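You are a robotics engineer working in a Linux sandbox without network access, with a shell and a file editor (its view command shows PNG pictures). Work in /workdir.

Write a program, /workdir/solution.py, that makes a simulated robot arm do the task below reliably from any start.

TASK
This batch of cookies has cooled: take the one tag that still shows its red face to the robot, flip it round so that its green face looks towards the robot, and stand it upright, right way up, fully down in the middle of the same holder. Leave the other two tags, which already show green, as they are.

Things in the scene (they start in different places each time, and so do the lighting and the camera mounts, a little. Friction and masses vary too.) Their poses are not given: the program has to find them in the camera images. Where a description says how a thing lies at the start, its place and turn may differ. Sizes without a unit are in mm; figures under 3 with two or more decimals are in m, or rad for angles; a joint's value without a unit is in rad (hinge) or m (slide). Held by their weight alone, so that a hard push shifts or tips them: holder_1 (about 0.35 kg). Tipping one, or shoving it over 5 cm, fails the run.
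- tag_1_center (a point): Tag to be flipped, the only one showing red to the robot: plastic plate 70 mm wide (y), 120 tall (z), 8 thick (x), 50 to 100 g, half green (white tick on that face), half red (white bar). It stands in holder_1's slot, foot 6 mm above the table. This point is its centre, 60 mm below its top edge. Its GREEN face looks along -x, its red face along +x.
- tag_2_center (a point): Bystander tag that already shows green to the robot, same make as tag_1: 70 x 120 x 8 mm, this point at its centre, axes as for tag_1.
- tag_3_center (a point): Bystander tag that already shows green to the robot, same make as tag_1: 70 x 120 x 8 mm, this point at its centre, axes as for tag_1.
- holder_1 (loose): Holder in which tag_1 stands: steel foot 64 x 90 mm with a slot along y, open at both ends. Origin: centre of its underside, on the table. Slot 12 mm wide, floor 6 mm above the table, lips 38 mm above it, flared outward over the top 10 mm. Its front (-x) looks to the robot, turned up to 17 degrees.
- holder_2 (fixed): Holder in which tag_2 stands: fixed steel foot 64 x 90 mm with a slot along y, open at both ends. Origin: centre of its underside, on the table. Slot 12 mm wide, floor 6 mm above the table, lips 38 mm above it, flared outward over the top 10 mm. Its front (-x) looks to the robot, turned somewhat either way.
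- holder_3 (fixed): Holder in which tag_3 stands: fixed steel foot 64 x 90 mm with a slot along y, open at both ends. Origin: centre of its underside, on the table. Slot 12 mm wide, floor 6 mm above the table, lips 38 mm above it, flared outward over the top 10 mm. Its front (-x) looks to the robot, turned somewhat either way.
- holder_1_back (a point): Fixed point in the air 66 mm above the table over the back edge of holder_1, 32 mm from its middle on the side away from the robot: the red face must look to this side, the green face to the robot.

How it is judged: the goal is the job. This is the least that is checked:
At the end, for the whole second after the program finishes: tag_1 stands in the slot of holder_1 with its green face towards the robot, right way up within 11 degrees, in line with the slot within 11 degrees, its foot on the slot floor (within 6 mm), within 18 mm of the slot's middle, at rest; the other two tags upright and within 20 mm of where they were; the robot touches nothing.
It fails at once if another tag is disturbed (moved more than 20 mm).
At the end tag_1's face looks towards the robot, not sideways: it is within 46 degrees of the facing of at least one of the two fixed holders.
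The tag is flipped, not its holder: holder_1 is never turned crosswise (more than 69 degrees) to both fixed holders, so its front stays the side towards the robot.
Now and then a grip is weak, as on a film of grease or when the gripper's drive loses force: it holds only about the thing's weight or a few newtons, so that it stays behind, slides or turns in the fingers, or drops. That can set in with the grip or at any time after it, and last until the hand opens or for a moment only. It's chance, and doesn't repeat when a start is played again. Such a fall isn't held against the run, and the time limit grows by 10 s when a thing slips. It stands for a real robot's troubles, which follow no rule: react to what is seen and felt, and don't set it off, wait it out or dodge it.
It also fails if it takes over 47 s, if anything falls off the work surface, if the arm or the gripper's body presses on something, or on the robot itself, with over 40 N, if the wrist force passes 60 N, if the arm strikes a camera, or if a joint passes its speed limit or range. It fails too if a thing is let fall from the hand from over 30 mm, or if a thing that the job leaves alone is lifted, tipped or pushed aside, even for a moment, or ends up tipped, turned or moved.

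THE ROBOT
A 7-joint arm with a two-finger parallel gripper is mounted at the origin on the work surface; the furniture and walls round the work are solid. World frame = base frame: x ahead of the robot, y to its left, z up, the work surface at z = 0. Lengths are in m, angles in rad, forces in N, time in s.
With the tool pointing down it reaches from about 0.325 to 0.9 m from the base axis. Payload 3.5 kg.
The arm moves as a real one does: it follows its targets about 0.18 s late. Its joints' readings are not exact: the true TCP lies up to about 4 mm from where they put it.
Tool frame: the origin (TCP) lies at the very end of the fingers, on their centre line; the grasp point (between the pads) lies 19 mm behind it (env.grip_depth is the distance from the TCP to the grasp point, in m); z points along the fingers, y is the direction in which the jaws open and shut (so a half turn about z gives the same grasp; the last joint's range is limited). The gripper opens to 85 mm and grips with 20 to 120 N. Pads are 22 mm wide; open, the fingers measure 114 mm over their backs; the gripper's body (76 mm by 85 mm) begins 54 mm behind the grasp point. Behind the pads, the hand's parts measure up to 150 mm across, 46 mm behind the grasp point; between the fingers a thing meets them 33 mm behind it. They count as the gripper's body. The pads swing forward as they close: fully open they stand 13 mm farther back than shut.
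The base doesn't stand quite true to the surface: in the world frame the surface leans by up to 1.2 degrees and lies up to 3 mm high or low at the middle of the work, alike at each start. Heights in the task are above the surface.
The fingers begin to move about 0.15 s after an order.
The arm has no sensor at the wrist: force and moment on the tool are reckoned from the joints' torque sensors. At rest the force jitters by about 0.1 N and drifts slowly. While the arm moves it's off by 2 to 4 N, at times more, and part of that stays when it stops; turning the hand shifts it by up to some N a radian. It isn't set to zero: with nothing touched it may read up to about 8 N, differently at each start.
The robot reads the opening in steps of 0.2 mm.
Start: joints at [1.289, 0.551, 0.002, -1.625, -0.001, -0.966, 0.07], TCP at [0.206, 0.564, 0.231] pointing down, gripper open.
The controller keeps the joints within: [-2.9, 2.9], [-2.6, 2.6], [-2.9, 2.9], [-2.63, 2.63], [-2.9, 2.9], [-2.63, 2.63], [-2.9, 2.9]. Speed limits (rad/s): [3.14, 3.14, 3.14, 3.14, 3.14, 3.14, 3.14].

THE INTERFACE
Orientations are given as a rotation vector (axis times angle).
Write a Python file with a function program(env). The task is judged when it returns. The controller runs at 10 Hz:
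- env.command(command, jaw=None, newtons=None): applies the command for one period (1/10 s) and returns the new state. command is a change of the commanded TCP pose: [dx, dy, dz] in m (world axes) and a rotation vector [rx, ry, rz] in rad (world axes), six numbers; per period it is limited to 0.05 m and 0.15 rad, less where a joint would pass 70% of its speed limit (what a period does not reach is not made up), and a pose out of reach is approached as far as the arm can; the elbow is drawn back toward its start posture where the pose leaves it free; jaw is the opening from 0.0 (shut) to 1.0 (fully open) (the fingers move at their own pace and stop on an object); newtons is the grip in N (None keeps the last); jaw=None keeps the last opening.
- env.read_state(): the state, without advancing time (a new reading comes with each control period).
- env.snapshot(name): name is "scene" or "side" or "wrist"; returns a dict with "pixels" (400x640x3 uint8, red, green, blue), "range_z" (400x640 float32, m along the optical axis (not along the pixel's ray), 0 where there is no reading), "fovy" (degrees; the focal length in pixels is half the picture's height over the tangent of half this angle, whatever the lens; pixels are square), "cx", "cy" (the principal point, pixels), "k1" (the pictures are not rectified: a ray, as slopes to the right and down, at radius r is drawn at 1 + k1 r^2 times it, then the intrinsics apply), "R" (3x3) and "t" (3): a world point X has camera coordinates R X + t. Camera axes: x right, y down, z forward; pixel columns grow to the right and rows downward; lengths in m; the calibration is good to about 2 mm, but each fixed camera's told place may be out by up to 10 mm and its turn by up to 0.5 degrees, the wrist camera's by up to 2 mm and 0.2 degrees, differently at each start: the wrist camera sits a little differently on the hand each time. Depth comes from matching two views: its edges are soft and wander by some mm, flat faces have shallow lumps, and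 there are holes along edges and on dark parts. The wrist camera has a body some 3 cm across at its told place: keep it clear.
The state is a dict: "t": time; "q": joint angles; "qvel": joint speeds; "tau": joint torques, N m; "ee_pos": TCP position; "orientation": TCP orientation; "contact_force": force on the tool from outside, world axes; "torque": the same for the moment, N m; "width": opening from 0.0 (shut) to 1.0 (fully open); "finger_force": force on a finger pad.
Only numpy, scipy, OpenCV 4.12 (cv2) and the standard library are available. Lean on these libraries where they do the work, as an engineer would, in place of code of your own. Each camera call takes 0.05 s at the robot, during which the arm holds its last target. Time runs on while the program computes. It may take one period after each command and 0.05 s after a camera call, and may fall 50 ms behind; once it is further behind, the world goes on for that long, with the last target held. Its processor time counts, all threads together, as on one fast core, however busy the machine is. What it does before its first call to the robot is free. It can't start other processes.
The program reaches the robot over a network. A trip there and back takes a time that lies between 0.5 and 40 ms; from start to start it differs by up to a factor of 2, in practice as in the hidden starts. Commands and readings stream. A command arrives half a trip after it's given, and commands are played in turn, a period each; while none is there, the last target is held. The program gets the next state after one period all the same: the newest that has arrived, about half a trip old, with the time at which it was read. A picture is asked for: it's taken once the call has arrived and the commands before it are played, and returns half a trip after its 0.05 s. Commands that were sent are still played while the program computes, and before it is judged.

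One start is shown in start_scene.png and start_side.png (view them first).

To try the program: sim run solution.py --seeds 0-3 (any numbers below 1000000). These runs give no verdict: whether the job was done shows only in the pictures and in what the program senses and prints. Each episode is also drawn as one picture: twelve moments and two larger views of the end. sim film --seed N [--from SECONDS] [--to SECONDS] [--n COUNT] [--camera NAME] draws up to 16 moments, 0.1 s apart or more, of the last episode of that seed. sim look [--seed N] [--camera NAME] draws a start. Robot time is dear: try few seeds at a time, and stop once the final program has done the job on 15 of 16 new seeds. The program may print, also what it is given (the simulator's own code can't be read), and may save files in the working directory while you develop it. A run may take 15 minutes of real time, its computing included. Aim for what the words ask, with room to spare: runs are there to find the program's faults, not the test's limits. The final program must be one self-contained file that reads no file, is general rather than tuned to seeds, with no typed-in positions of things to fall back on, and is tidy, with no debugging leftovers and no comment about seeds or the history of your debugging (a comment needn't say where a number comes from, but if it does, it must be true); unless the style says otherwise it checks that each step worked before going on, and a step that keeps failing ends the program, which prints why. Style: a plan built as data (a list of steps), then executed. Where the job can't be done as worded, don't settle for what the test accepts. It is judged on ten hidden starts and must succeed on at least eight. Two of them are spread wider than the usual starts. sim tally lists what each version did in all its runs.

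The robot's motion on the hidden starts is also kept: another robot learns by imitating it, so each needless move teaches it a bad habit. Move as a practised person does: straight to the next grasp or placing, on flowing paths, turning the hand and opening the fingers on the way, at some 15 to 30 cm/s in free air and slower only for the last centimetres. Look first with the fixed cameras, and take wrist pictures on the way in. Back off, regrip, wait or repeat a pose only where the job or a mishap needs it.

View /workdir/start_scene.png

View /workdir/start_side.png

```bash
cd /workdir; ls -la; sim --help; nproc; python3 -c "import numpy,scipy,cv2;print(numpy.__version__,scipy.__version__)"; python3 -c "import matplotlib"
```

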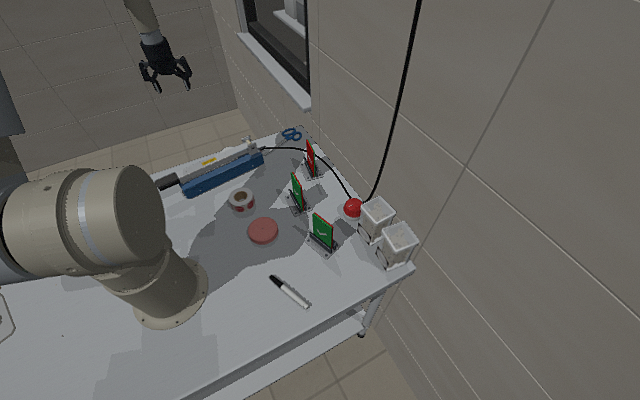

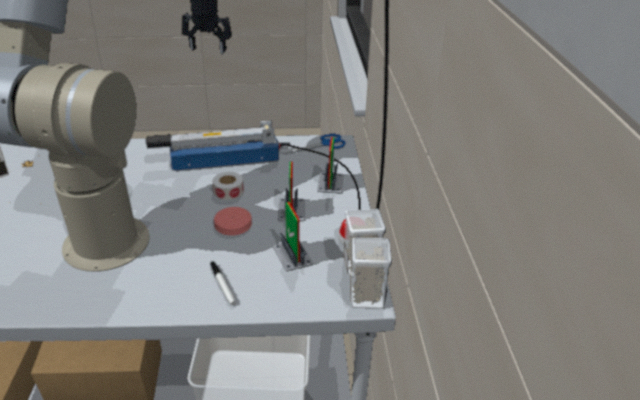

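```text
total 768
drwxr-xr-x  3 agent agent   4096 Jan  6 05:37 .
drwxr-xr-x 23 root  root    4096 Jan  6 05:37 ..
drwxr-xr-x  2 agent agent   4096 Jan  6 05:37 pics
-rw-r--r--  1 agent agent 384116 Jan  1  1970 start_scene.png
-rw-r--r--  1 agent agent 388549 Jan  1  1970 start_side.png
usage: sim [-h] {run,look,film,tally} ...

positional arguments:
  {run,look,film,tally}

options:
  -h, --help            show this help message and exit
4
2.3.5 1.16.1
Traceback (most recent call last):
  File "<string>", line 1, in <module>
    import matplotlib
ModuleNotFoundError: No module named 'matplotlib'
```

```bash
cd /workdir; sim run --help; sim look --help; sim film --help; mkdir -p d; cat > cap.py <<'E'
import numpy as np, pickle, time, os
def program(env):
    s=env.read_state(); print(s, env.grip_depth, [a for a in dir(env) if not a.startswith('_')])
    o={n:env.snapshot(n) for n in ('scene','side','wrist')}
    for n,c in o.items(): print(n,{k:v for k,v in c.items() if k not in('pixels','range_z')}, -np.array(c['R']).T@c['t'])
    o['s']=s
    k=len(os.listdir('d'))
    pickle.dump(o,open('d/cap%d_%d.pkl'%(k,os.getpid()),'wb'))
E
sim run cap.py --seeds 0-3; ls d pics
```

```text
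usage: sim run [-h] [--seeds SEEDS] [--film] program

positional arguments:
  program

options:
  -h, --help     show this help message and exit
  --seeds SEEDS
  --film
usage: sim look [-h] [--seed SEED] [--camera CAMERA]

options:
  -h, --help       show this help message and exit
  --seed SEED
  --camera CAMERA
usage: sim film [-h] [--seed SEED] [--from START] [--to STOP] [--n N]
                [--camera CAMERA]

options:
  -h, --help       show this help message and exit
  --seed SEED
  --from START
  --to STOP
  --n N
  --camera CAMERA
seed 0: ran (1.52 s)
  peaks (forces smoothed over 0.04 s; joint_speed as a share of its limit): {'wrist_N': 0.16, 'joint_speed': 0.0}
  printed:
    {'t': 0.0, 'q': array([ 1.28893125e+00,  5.51421748e-01,  3.37598251e-03, -1.62456533e+00,
            1.23393936e-04, -9.65563947e-01,  7.03108296e-02]), 'qvel': array([-0.00598679, -0.00161735, -0.00502407,  0.00054071,  0.00163838,
            0.00591063,  0.00037994]), 'tau': array([  0.20262778, -73.02078206,  -5.83424313,  18.41189119,
            -0.87205201,  -1.32807935,  -0.18800485]), 'ee_pos': array([0.20440253, 0.56420142, 0.231094  ]), 'orientation': array([-2.57218995e+00, -1.80114893e+00,  1.79449157e-03]), 'contact_force': array([ 2.61180992,  3.31115761, -5.4371869 ]), 'torque': array([ 0.40841448, -0.66086915, -0.20731955]), 'finger_force': 0.0, 'width': 1.0003981264637} 0.0187 ['MotionError', 'command', 'grip_depth', 'read_state', 'snapshot']
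    scene {'fovy': 71.88593368744212, 'cx': 322.5297268000595, 'cy': 202.37626305156016, 'k1': -0.04594699664588884, 'R': array([[ 0.85673237, -0.51431204, -0.03863635],
           [-0.41433733, -0.64171288, -0.6453907 ],
           [ 0.30713877,  0.56893559, -0.76287487]]), 't': array([-0.39052032,  0.2718081 ,  0.71890812])} [ 0.22638709 -0.43543896  0.70877108]
    side {'fovy': 38.92846561179538, 'cx': 316.65720316448306, 'cy': 199.5806793823552, 'k1': -0.10680175160431891, 'R': array([[ 0.99243005, -0.11870289, -0.03149955],
           [-0.0927099 , -0.55590561, -0.82605921],
           [ 0.08054484,  0.82272631, -0.56270237]]), 't': array([-0.47912673,  0.1284661 ,  1.26907707])} [ 0.38519224 -1.02956179  0.80514101]
    wrist {'fovy': 54.76287395875264, 'cx': 315.85856622360313, 'cy': 198.42058924577913, 'k1': 0.009967500029772224, 'R': array([[ 9.39475182e-01, -3.42615652e-01, -9.47245117e-04],
           [-3.29179895e-01, -9.03393215e-01,  2.74811383e-01],
           [-9.50104159e-02, -2.57866660e-01, -9.61497689e-01]]), 't': array([-1.16508263e-04,  5.42132349e-01,  5.43369252e-01])} [0.23019426 0.62983558 0.37346403]
seed 1: ran (1.54 s)
  peaks (forces smoothed over 0.04 s; joint_speed as a share of its limit): {'wrist_N': 0.16, 'joint_speed': 0.0}
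  printed:
    {'t': 0.0, 'q': array([ 1.28893798e+00,  5.51427917e-01,  3.36659512e-03, -1.62457203e+00,
            1.25295444e-04, -9.65546143e-01,  7.02975248e-02]), 'qvel': array([-0.00543939, -0.00022717,  0.00211775,  0.00377906,  0.00210827,
            0.00306923,  0.00145238]), 'tau': array([  0.33142128, -70.91369985,  -4.84633535,  21.07808307,
            -1.44000729,   0.80725334,  -0.20433898]), 'ee_pos': array([0.20440341, 0.56420169, 0.23108881]), 'orientation': array([-2.57217968e+00, -1.80116271e+00,  1.78517275e-03]), 'contact_force': array([ 0.0210038 , -4.37493217, -1.43492337]), 'torque': array([-0.20594479,  0.06530535, -0.21770477]), 'finger_force': 0.0, 'width': 1.0003981264637} 0.0187 ['MotionError', 'command', 'grip_depth', 'read_state', 'snapshot']
    scene {'fovy': 71.88593368744212, 'cx': 322.5297268000595, 'cy': 202.37626305156016, 'k1': -0.04594699664588884, 'R': array([[ 0.85523044, -0.51800071, -0.01600509],
           [-0.40090381, -0.64169887, -0.65383384],
           [ 0.32841594,  0.56559511, -0.75646887]]), 't': array([-0.41300977,  0.29381636,  0.69037529])} [ 0.24428037 -0.41587061  0.70774423]
    side {'fovy': 38.92846561179538, 'cx': 316.65720316448306, 'cy': 199.5806793823552, 'k1': -0.10680175160431891, 'R': array([[ 0.99475487, -0.10041751, -0.01946968],
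           [-0.07495087, -0.58604886, -0.80680177],
           [ 0.06960684,  0.80402927, -0.59050134]]), 't': array([-0.48777474,  0.09796427,  1.28570372])} [ 0.40306504 -1.0253127   0.82875069]
    wrist {'fovy': 54.76287395875264, 'cx': 315.85856622360313, 'cy': 198.42058924577913, 'k1': 0.009967500029772224, 'R': array([[ 9.39457605e-01, -3.42663903e-01, -9.26739066e-04],
           [-3.29231813e-01, -9.03375011e-01,  2.74809029e-01],
           [-9.50043272e-02, -2.57866320e-01, -9.61498382e-01]]), 't': array([-1.28149591e-04,  5.42131578e-01,  5.43370810e-01])} [0.23022993 0.62982124 0.37346738]
seed 2: ran (1.57 s)
  peaks (forces smoothed over 0.04 s; joint_speed as a share of its limit): {'wrist_N': 0.16, 'joint_speed': 0.0}
  printed:
    {'t': 0.0, 'q': array([ 1.28894704e+00,  5.51428147e-01,  3.37092442e-03, -1.62456596e+00,
            1.17971956e-04, -9.65540742e-01,  7.03020108e-02]), 'qvel': array([ 9.00314906e-05,  1.26637567e-03,  3.19405430e-04, -2.18829598e-03,
            1.64616850e-03,  1.15920825e-03,  2.95258031e-04]), 'tau': array([-7.27575905e-01, -7.29581828e+01, -6.56557084e+00,  2.05346243e+01,
           -1.88362529e+00, -8.69666888e-02, -5.55129939e-02]), 'ee_pos': array([0.20439956, 0.56420948, 0.23109066]), 'orientation': array([-2.5721651e+00, -1.8011763e+00,  1.7677528e-03]), 'contact_force': array([-0.21055503, -0.66545487, -4.99027154]), 'torque': array([ 0.19379464,  0.33938205, -0.05474095]), 'finger_force': 0.0, 'width': 1.0003981264637} 0.0187 ['MotionError', 'command', 'grip_depth', 'read_state', 'snapshot']
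    scene {'fovy': 71.88593368744212, 'cx': 322.5297268000595, 'cy': 202.37626305156016, 'k1': -0.04594699664588884, 'R': array([[ 0.86201607, -0.50673007, -0.01236666],
           [-0.39466427, -0.65566785, -0.64369231],
           [ 0.31806983,  0.55975379, -0.76518447]]), 't': array([-0.40043173,  0.26264771,  0.7179574 ])} [ 0.22047567 -0.43258052  0.71348217]
    side {'fovy': 38.92846561179538, 'cx': 316.65720316448306, 'cy': 199.5806793823552, 'k1': -0.10680175160431891, 'R': array([[ 0.99379561, -0.10931882, -0.02048611],
           [-0.07775183, -0.55113956, -0.83078267],
           [ 0.07952948,  0.827221  , -0.55621981]]), 't': array([-0.50215212,  0.15028259,  1.27629072])} [ 0.40921859 -1.02784249  0.82446321]
    wrist {'fovy': 54.76287395875264, 'cx': 315.85856622360313, 'cy': 198.42058924577913, 'k1': 0.009967500029772224, 'R': array([[ 9.39446400e-01, -3.42694652e-01, -9.14967140e-04],
           [-3.29264420e-01, -9.03363135e-01,  2.74809002e-01],
           [-9.50021227e-02, -2.57867061e-01, -9.61498401e-01]]), 't': array([-1.32869551e-04,  5.42131228e-01,  5.43370950e-01])} [0.23025074 0.6298133  0.37346764]
seed 3: ran (1.57 s)
  peaks (forces smoothed over 0.04 s; joint_speed as a share of its limit): {'wrist_N': 0.16, 'joint_speed': 0.0}
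  printed:
    {'t': 0.0, 'q': array([ 1.28894051e+00,  5.51426936e-01,  3.36420124e-03, -1.62456672e+00,
            1.34355054e-04, -9.65549690e-01,  7.03041333e-02]), 'qvel': array([-0.00186394,  0.00200517, -0.00266263, -0.00131673, -0.0001674 ,
           -0.00204982, -0.0001929 ]), 'tau': array([ 1.95856565e-01, -6.89684866e+01, -5.21980174e+00,  1.75056088e+01,
           -8.17184870e-01, -4.66266501e-01, -3.07556812e-02]), 'ee_pos': array([0.20440122, 0.56420371, 0.23109084]), 'orientation': array([-2.57218448e+00, -1.80114447e+00,  1.78796398e-03]), 'contact_force': array([1.93328631, 0.80133756, 1.76091784]), 'torque': array([ 0.11115092, -0.16442962, -0.05353834]), 'finger_force': 0.0, 'width': 1.0003981264637} 0.0187 ['MotionError', 'command', 'grip_depth', 'read_state', 'snapshot']
    scene {'fovy': 71.88593368744212, 'cx': 322.5297268000595, 'cy': 202.37626305156016, 'k1': -0.04594699664588884, 'R': array([[ 0.88403968, -0.46736853,  0.00636402],
           [-0.35054582, -0.67194978, -0.65238112],
           [ 0.3091787 ,  0.57449992, -0.75786435]]), 't': array([-0.40543095,  0.26733414,  0.71403666])} [ 0.23136498 -0.42006456  0.71812685]
    side {'fovy': 38.92846561179538, 'cx': 316.65720316448306, 'cy': 199.5806793823552, 'k1': -0.10680175160431891, 'R': array([[ 0.99452749, -0.10321437,  0.01618243],
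           [-0.04609469, -0.57249365, -0.81861242],
           [ 0.0937569 ,  0.81338663, -0.5741183 ]]), 't': array([-0.50219483,  0.10186888,  1.27241323])} [ 0.38484465 -1.02847835  0.82203359]
    wrist {'fovy': 54.76287395875264, 'cx': 315.85856622360313, 'cy': 198.42058924577913, 'k1': 0.009967500029772224, 'R': array([[ 9.39446400e-01, -3.42694652e-01, -9.14967140e-04],
           [-3.29264420e-01, -9.03363135e-01,  2.74809002e-01],
           [-9.50021227e-02, -2.57867061e-01, -9.61498401e-01]]), 't': array([-1.34506268e-04,  5.42130734e-01,  5.43372232e-01])} [0.23025224 0.62981263 0.373469  ]
4 run
d:
cap0_866.pkl
cap1_870.pkl
cap2_871.pkl
cap3_872.pkl

pics:
```

```bash
cd /workdir; cat > v.py <<'E'
import pickle,glob,cv2,numpy as np
rows=[]
for f in sorted(glob.glob('d/cap*')):
    o=pickle.load(open(f,'rb'))
    r=[]
    for n,(x,y) in (('scene',(230,110)),('side',(210,120))):
        c=o[n]; im=c['pixels'][y:y+190,x:x+210,::-1]; d=c['range_z'][y:y+190,x:x+210]
        m=np.median(d[d>0]); dv=cv2.applyColorMap(np.clip((d-m)*500+128,0,255).astype('u1'),cv2.COLORMAP_JET); dv[d==0]=0
        r+=[im,dv]
    rows.append(np.hstack(r))
cv2.imwrite('pics/a.png',cv2.resize(np.vstack(rows),None,fx=2,fy=2,interpolation=cv2.INTER_NEAREST))
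cv2.imwrite('pics/b.png',o['wrist']['pixels'][...,::-1])
E
python3 v.py; sim look --seed 5; ls pics
```

View /workdir/pics/a.png

View /workdir/pics/b.png

```text
picture: /workdir/pics/look_1.png
a.png
b.png
look_1.png
```

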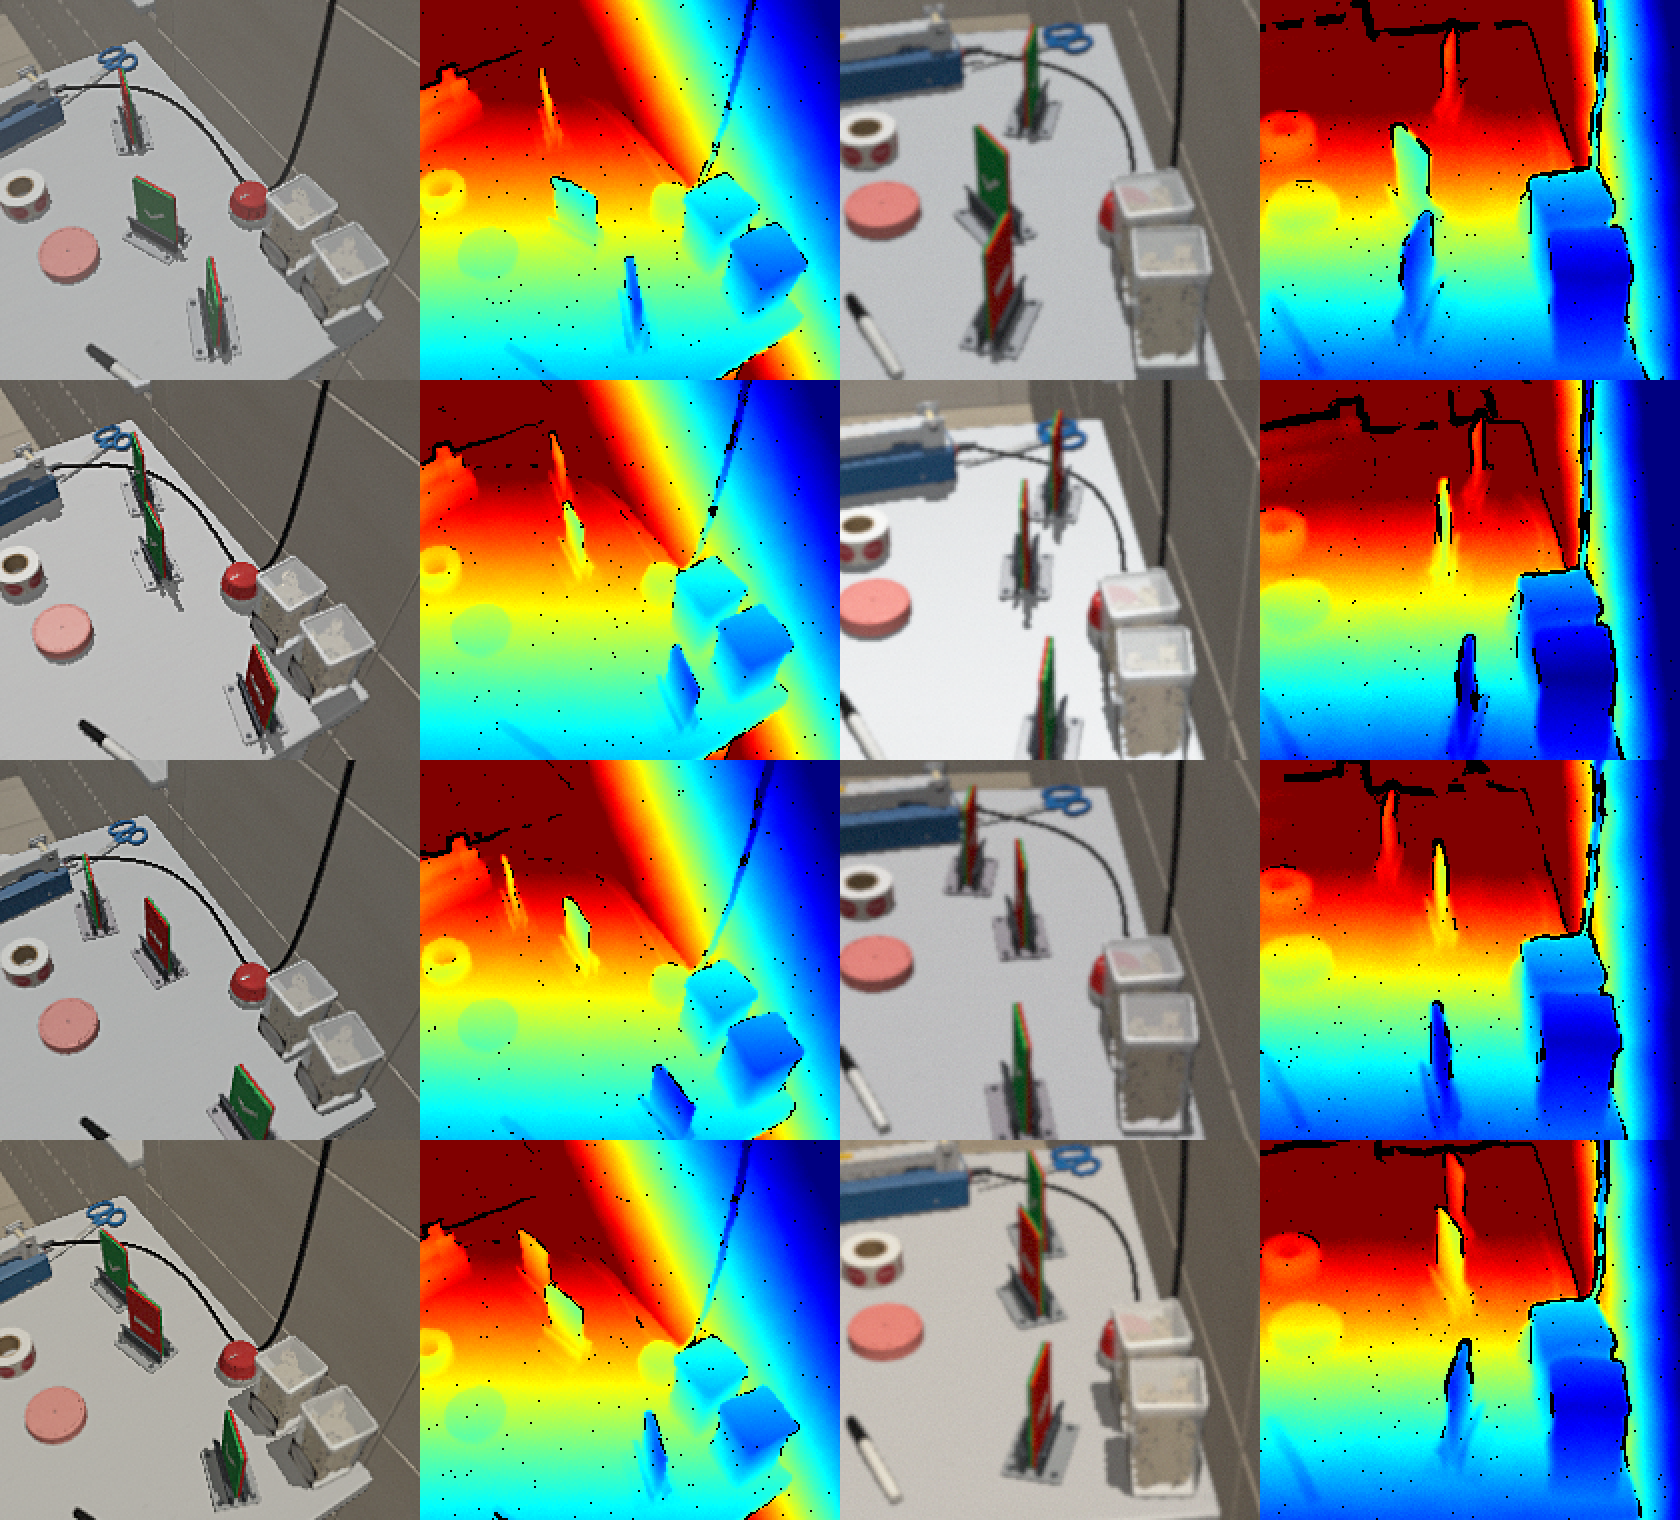

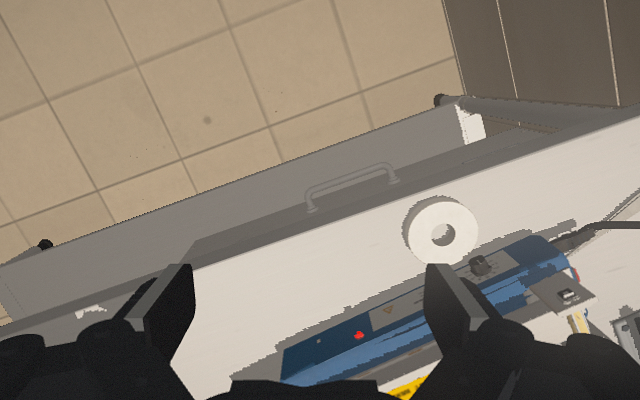

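```bash
cd /workdir; cat > g.py <<'E'
import pickle,glob,cv2,numpy as np
from scipy.spatial.transform import Rotation as Ro
def cloud(c):
    f=200/np.tan(np.radians(c['fovy'])/2)
    u,v=np.meshgrid(np.arange(640.),np.arange(400.))
    xd=(u-c['cx'])/f; yd=(v-c['cy'])/f; x,y=xd,yd
    for _ in range(8):
        s=1+c['k1']*(x*x+y*y); x,y=xd/s,yd/s
    z=c['range_z']; P=np.stack([x*z,y*z,z],-1)
    return (P-c['t'])@c['R'], z>0
if __name__=='__main__':
  ims=[]
  for f in sorted(glob.glob('d/cap*')):
    o=pickle.load(open(f,'rb'))
    im=np.zeros((800,500,3),'u1'); im2=im.copy()
    for n in ('side','scene'):
        P,ok=cloud(o[n]); col=o[n]['pixels'][ok][:,::-1]; P=P[ok]
        m=(P[:,0]>.25)&(P[:,0]<.749)&(abs(P[:,1]-.05)<.399)&(P[:,2]>-.03)&(P[:,2]<.6)
        P=P[m];col=col[m]; i=np.argsort(P[:,2]);P=P[i];col=col[i]
        t=P[abs(P[:,2])<.012]; A=np.c_[t[:,:2]-[.45,0],np.ones(len(t))]
        w=np.ones(len(t),bool)
        for _ in range(5): p=np.linalg.lstsq(A[w],t[w,2],rcond=None)[0]; w=abs(A@p-t[:,2])<.003
        print(n,p)
        for p,c in zip(P,col):
            xy=(int((p[0]-.25)*1000),int((.45-p[1])*1000))
            cv2.circle(im,xy,1,c.tolist(),-1)
            if p[2]>.07: cv2.circle(im2,xy,0,(255,255,0) if n=='side' else (0,255,255) if p[2]<.14 else (0,0,255),-1)
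    ims.append(np.vstack([im,im2]))
  cv2.imwrite('pics/a.png',np.hstack(ims))
  s=o['s'];R=Ro.from_rotvec(s['orientation']).as_matrix();c=o['wrist']
  print(R.T@(-c['R'].T@c['t']-s['ee_pos']), R.T@c['R'].T)
E
python3 g.py
```

View /workdir/pics/a.png

View /workdir/pics/look_1.png

```text
side [-0.014759    0.02009676 -0.0039071 ]
scene [-0.0122623   0.0179799   0.00651879]
side [9.06203199e-05 1.81515263e-02 1.95110557e-03]
scene [-0.0054219   0.02086445 -0.00350933]
side [-0.00353121  0.00706549 -0.00837315]
scene [-0.00374936  0.00998971 -0.00621245]
side [-0.00802902  0.01338383 -0.00481335]
scene [-0.00561656  0.01804061 -0.00409685]
[ 0.07048367  0.00156393 -0.14238749] [[-7.39111450e-04 -9.61521151e-01 -2.74729923e-01]
 [ 9.99999286e-01 -9.68606611e-04  6.99686510e-04]
 [-9.38868598e-04 -2.74729210e-01  9.61521180e-01]]
```

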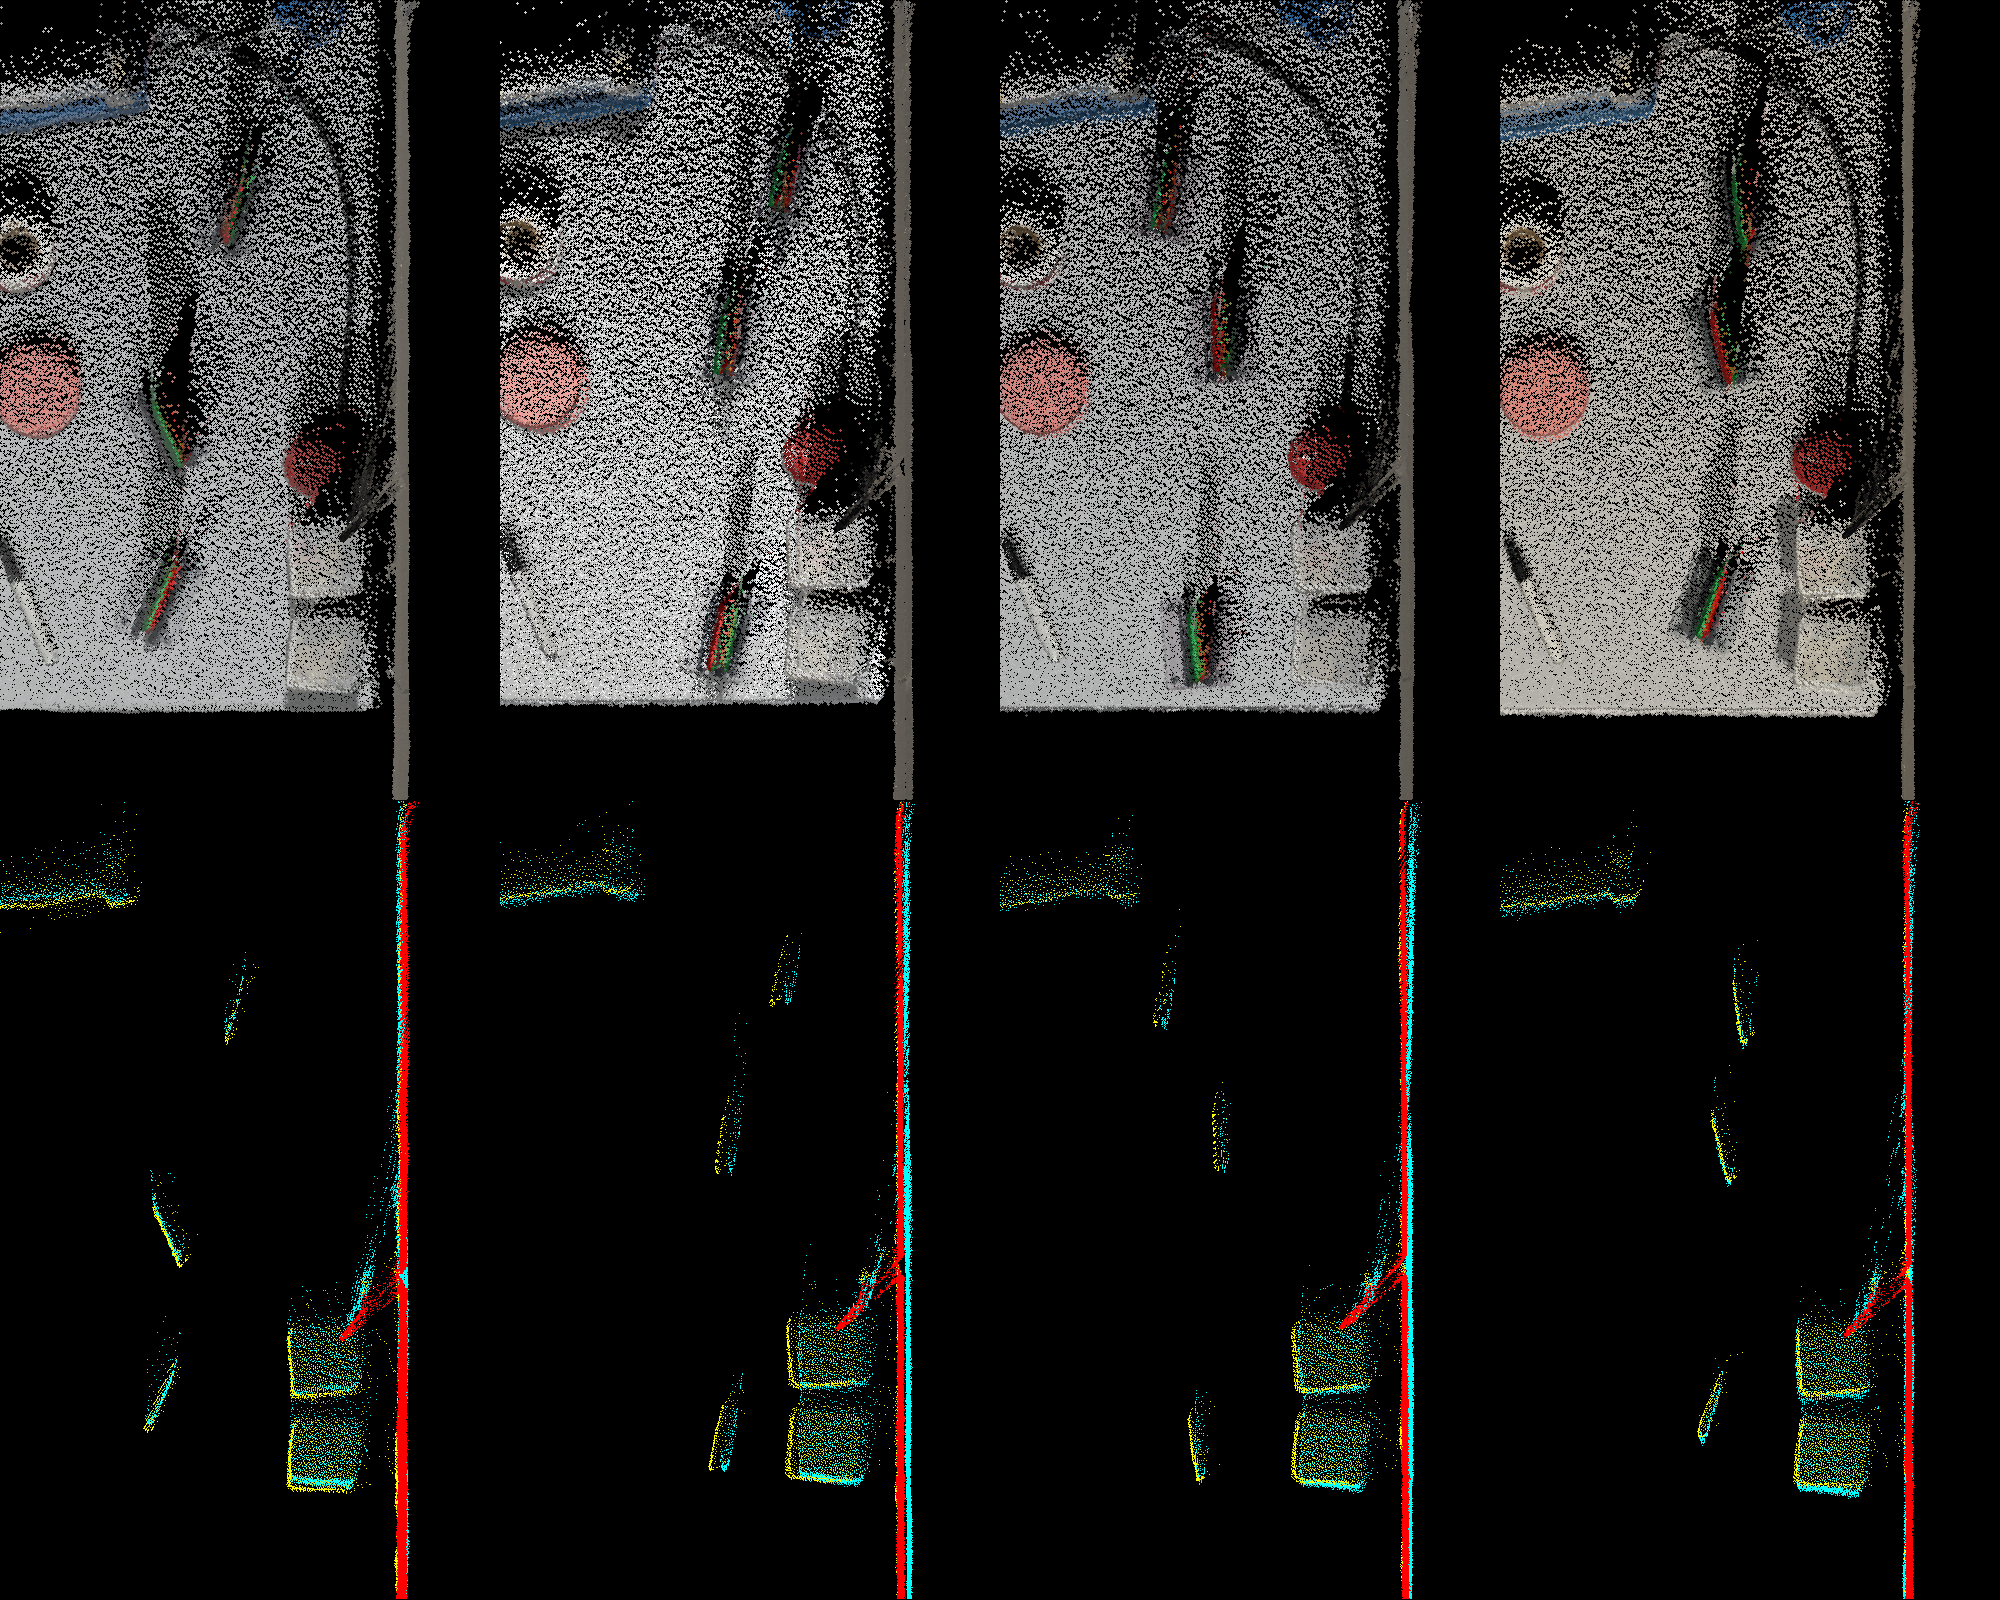

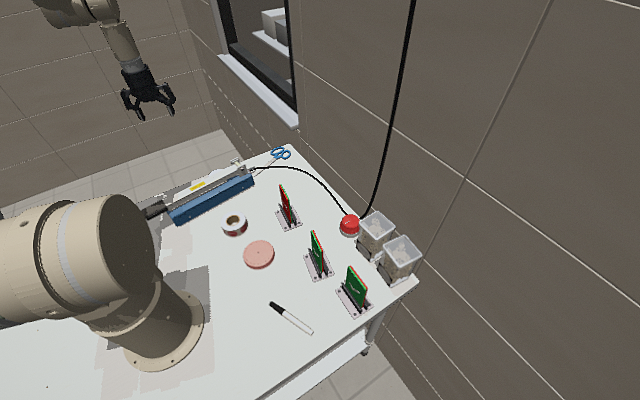

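```bash
cd /workdir; cat > p1.py <<'E'
import numpy as np, cv2
from scipy import ndimage
from scipy.spatial.transform import Rotation as Rot
class View:
    def __init__(s, shot):
        s.rgb=shot['pixels']; s.z=shot['range_z']; s.R=np.asarray(shot['R']); s.t=np.asarray(shot['t'])
        h,w=s.z.shape; s.f=h/2/np.tan(np.radians(shot['fovy'])/2); s.c=np.array([shot['cx'],shot['cy']]); s.k1=shot['k1']
        s.eye=-s.R.T@s.t
        c=s.rgb.astype(np.float32); r,g,b=c[...,0],c[...,1],c[...,2]
        tot=r+g+b+20
        s.red=(r-np.maximum(g,b))/tot; s.green=(g-np.maximum(r,b))/tot
    def rays(s,u,v):
        d=(np.stack([u,v],-1)-s.c)/s.f; p=d
        for _ in range(4): p=d/(1+s.k1*(p*p).sum(-1,keepdims=True))
        return np.concatenate([p,np.ones_like(p[...,:1])],-1)@s.R
    def points(s,mask):
        v,u=np.nonzero(mask&(s.z>0)); return s.eye+s.rays(u,v)*s.z[v,u,None],(v,u)
    def project(s,X):
        P=X@s.R.T+s.t; p=P[...,:2]/P[...,2:]
        return p*(1+s.k1*(p*p).sum(-1,keepdims=True))*s.f+s.c
def table(view):
    m=np.zeros(view.z.shape,bool); m[::4,::4]=True
    P,_=view.points(m); P=P[(abs(P[:,2])<.03)&(P[:,0]>.2)]
    A=np.c_[P[:,:2],np.ones(len(P))]; c=np.array([0,0,np.median(P[:,2])])
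    for tol in (.012,.006,.003,.002):
        k=abs(A@c-P[:,2])<tol; c=np.linalg.lstsq(A[k],P[k,2],rcond=None)[0]
    return c
def find(view):
    pl=table(view)
    P,ix=view.points((view.red>.15)|(view.green>.08))
    h=P[:,2]-P[:,:2]@pl[:2]-pl[2]; g=view.green[ix]>.08
    k=(h>.06)&(h<.14)&(np.hypot(P[:,0],P[:,1])<.9)&(P[:,0]>.2); P,h,g=P[k],h[k],g[k]
    cell=np.floor((P[:,:2]+1)/.01).astype(int); grid=np.zeros((200,200),bool); grid[tuple(cell.T)]=True
    lab,n=ndimage.label(ndimage.binary_dilation(grid),np.ones((3,3))); l=lab[tuple(cell.T)]
    out=[]
    for i in range(1,n+1):
        k=l==i
        if k.sum()<25 or h[k].max()<.1: continue
        Q=P[k,:2]; c=Q.mean(0); a=np.linalg.svd(Q-c,full_matrices=False)[2][0]; a*=np.sign(a[1]); nrm=np.array([a[1],-a[0]])
        s=(Q-c)@a; lo,hi=np.percentile(s,[3,97]); c=c+a*(lo+hi)/2
        w=(Q-c)@nrm; gg=g[k]
        out.append((c,np.arctan2(nrm[1],nrm[0]),(w[gg].mean()-w[~gg].mean()) if 0<gg.sum()<len(gg) else 0,gg.sum(),(~gg).sum(),hi-lo))
    return out
if __name__=='__main__':
    import pickle,glob,time
    for f in sorted(glob.glob('d/cap*')):
        o=pickle.load(open(f,'rb'));print(f)
        for n in('scene','side'):
            t=time.time();v=View(o[n]);r=find(v);print(n,time.time()-t)
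            for c,y,d,a,b,L in r: print('  ',c.round(3),round(np.degrees(y)),round(d*1000,1),a,b,round(L,3))
    for n in ('scene','side'):
      v=View(o[n]);P,_=v.points(v.z>0)
      for z in np.arange(.14,.7,.08):
        print(n,round(z,2),[ round(float(np.percentile(np.r_[P[(abs(P[:,2]-z-.04)<.04)&(abs(P[:,1]-y)<.05)&(P[:,0]>.45),0],9],1)),3) for y in np.arange(-.3,.6,.1)])
E
python3 p1.py
```

```text
d/cap0_866.pkl
scene 0.01539921760559082
   [ 0.409 -0.152] -25 -6.2 92 48 0.064
   [0.418 0.014] 24 -12.2 255 25 0.064
   [0.487 0.241] -19 5.6 16 47 0.068
side 0.00875711441040039
   [ 0.415 -0.063] -2 -1.2 362 357 0.219
   [0.487 0.253] -14 5.6 90 14 0.065
d/cap1_870.pkl
scene 0.00850057601928711
   [ 0.468 -0.183] -14 7.4 38 216 0.072
   [0.472 0.113] -9 -8.6 120 24 0.072
   [0.528 0.272] -13 -6.9 63 15 0.054
side 0.005686044692993164
   [ 0.48  -0.188] -10 6.2 131 47 0.064
   [0.485 0.113] -6 -4.8 7 74 0.074
   [0.543 0.272] -13 0 0 88 0.051
d/cap2_871.pkl
scene 0.00677037239074707
   [0.414 0.267] -12 -5.5 41 21 0.084
   [ 0.444 -0.195] 5 -10.3 278 24 0.068
   [0.466 0.117] 2 9.4 14 165 0.07
side 0.005980253219604492
   [0.421 0.254] -10 -7.1 9 104 0.064
   [ 0.449 -0.194] 0 -7.7 174 29 0.076
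   [0.473 0.114] 1 0 0 101 0.071
d/cap3_872.pkl
scene 0.007240772247314453
   [ 0.461 -0.154] -20 -6.9 171 43 0.068
   [0.481 0.169] -6 3.3 200 245 0.197
side 0.0063114166259765625
   [ 0.463 -0.158] -17 -8.3 16 231 0.073
   [0.469 0.108] 12 0 0 236 0.088
   [0.49  0.235] 5 -10.5 134 26 0.064
scene 0.14 [0.656, 0.655, 0.656, 0.62, 0.655, 0.654, 0.655, 0.654, 0.663]
scene 0.22 [0.656, 0.655, 0.618, 0.626, 0.656, 0.654, 0.654, 0.654, 0.665]
scene 0.3 [0.657, 0.657, 0.614, 0.635, 0.657, 0.655, 0.655, 0.654, 0.666]
scene 0.38 [0.657, 0.657, 0.606, 0.649, 0.656, 0.656, 0.656, 0.653, 0.666]
scene 0.46 [0.657, 0.657, 0.602, 0.648, 0.657, 0.657, 0.656, 0.656, 0.67]
scene 0.54 [0.658, 0.658, 0.595, 0.646, 0.657, 0.657, 9.0, 9.0, 9.0]
scene 0.62 [0.658, 0.658, 9.0, 9.0, 9.0, 9.0, 9.0, 9.0, 9.0]
side 0.14 [0.654, 0.655, 0.655, 0.622, 0.639, 0.654, 0.656, 0.657, 0.663]
side 0.22 [0.656, 0.656, 0.617, 0.618, 0.649, 0.653, 0.656, 0.657, 0.664]
side 0.3 [0.656, 0.656, 0.615, 0.62, 0.642, 0.652, 0.658, 0.659, 0.677]
side 0.38 [0.657, 0.656, 0.612, 0.616, 0.638, 0.646, 0.658, 0.659, 9.0]
side 0.46 [0.657, 0.657, 0.603, 0.61, 0.655, 9.0, 9.0, 9.0, 9.0]
side 0.54 [0.658, 0.659, 0.605, 9.0, 9.0, 9.0, 9.0, 9.0, 9.0]
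side 0.62 [9.0, 9.0, 9.0, 9.0, 9.0, 9.0, 9.0, 9.0, 9.0]
```

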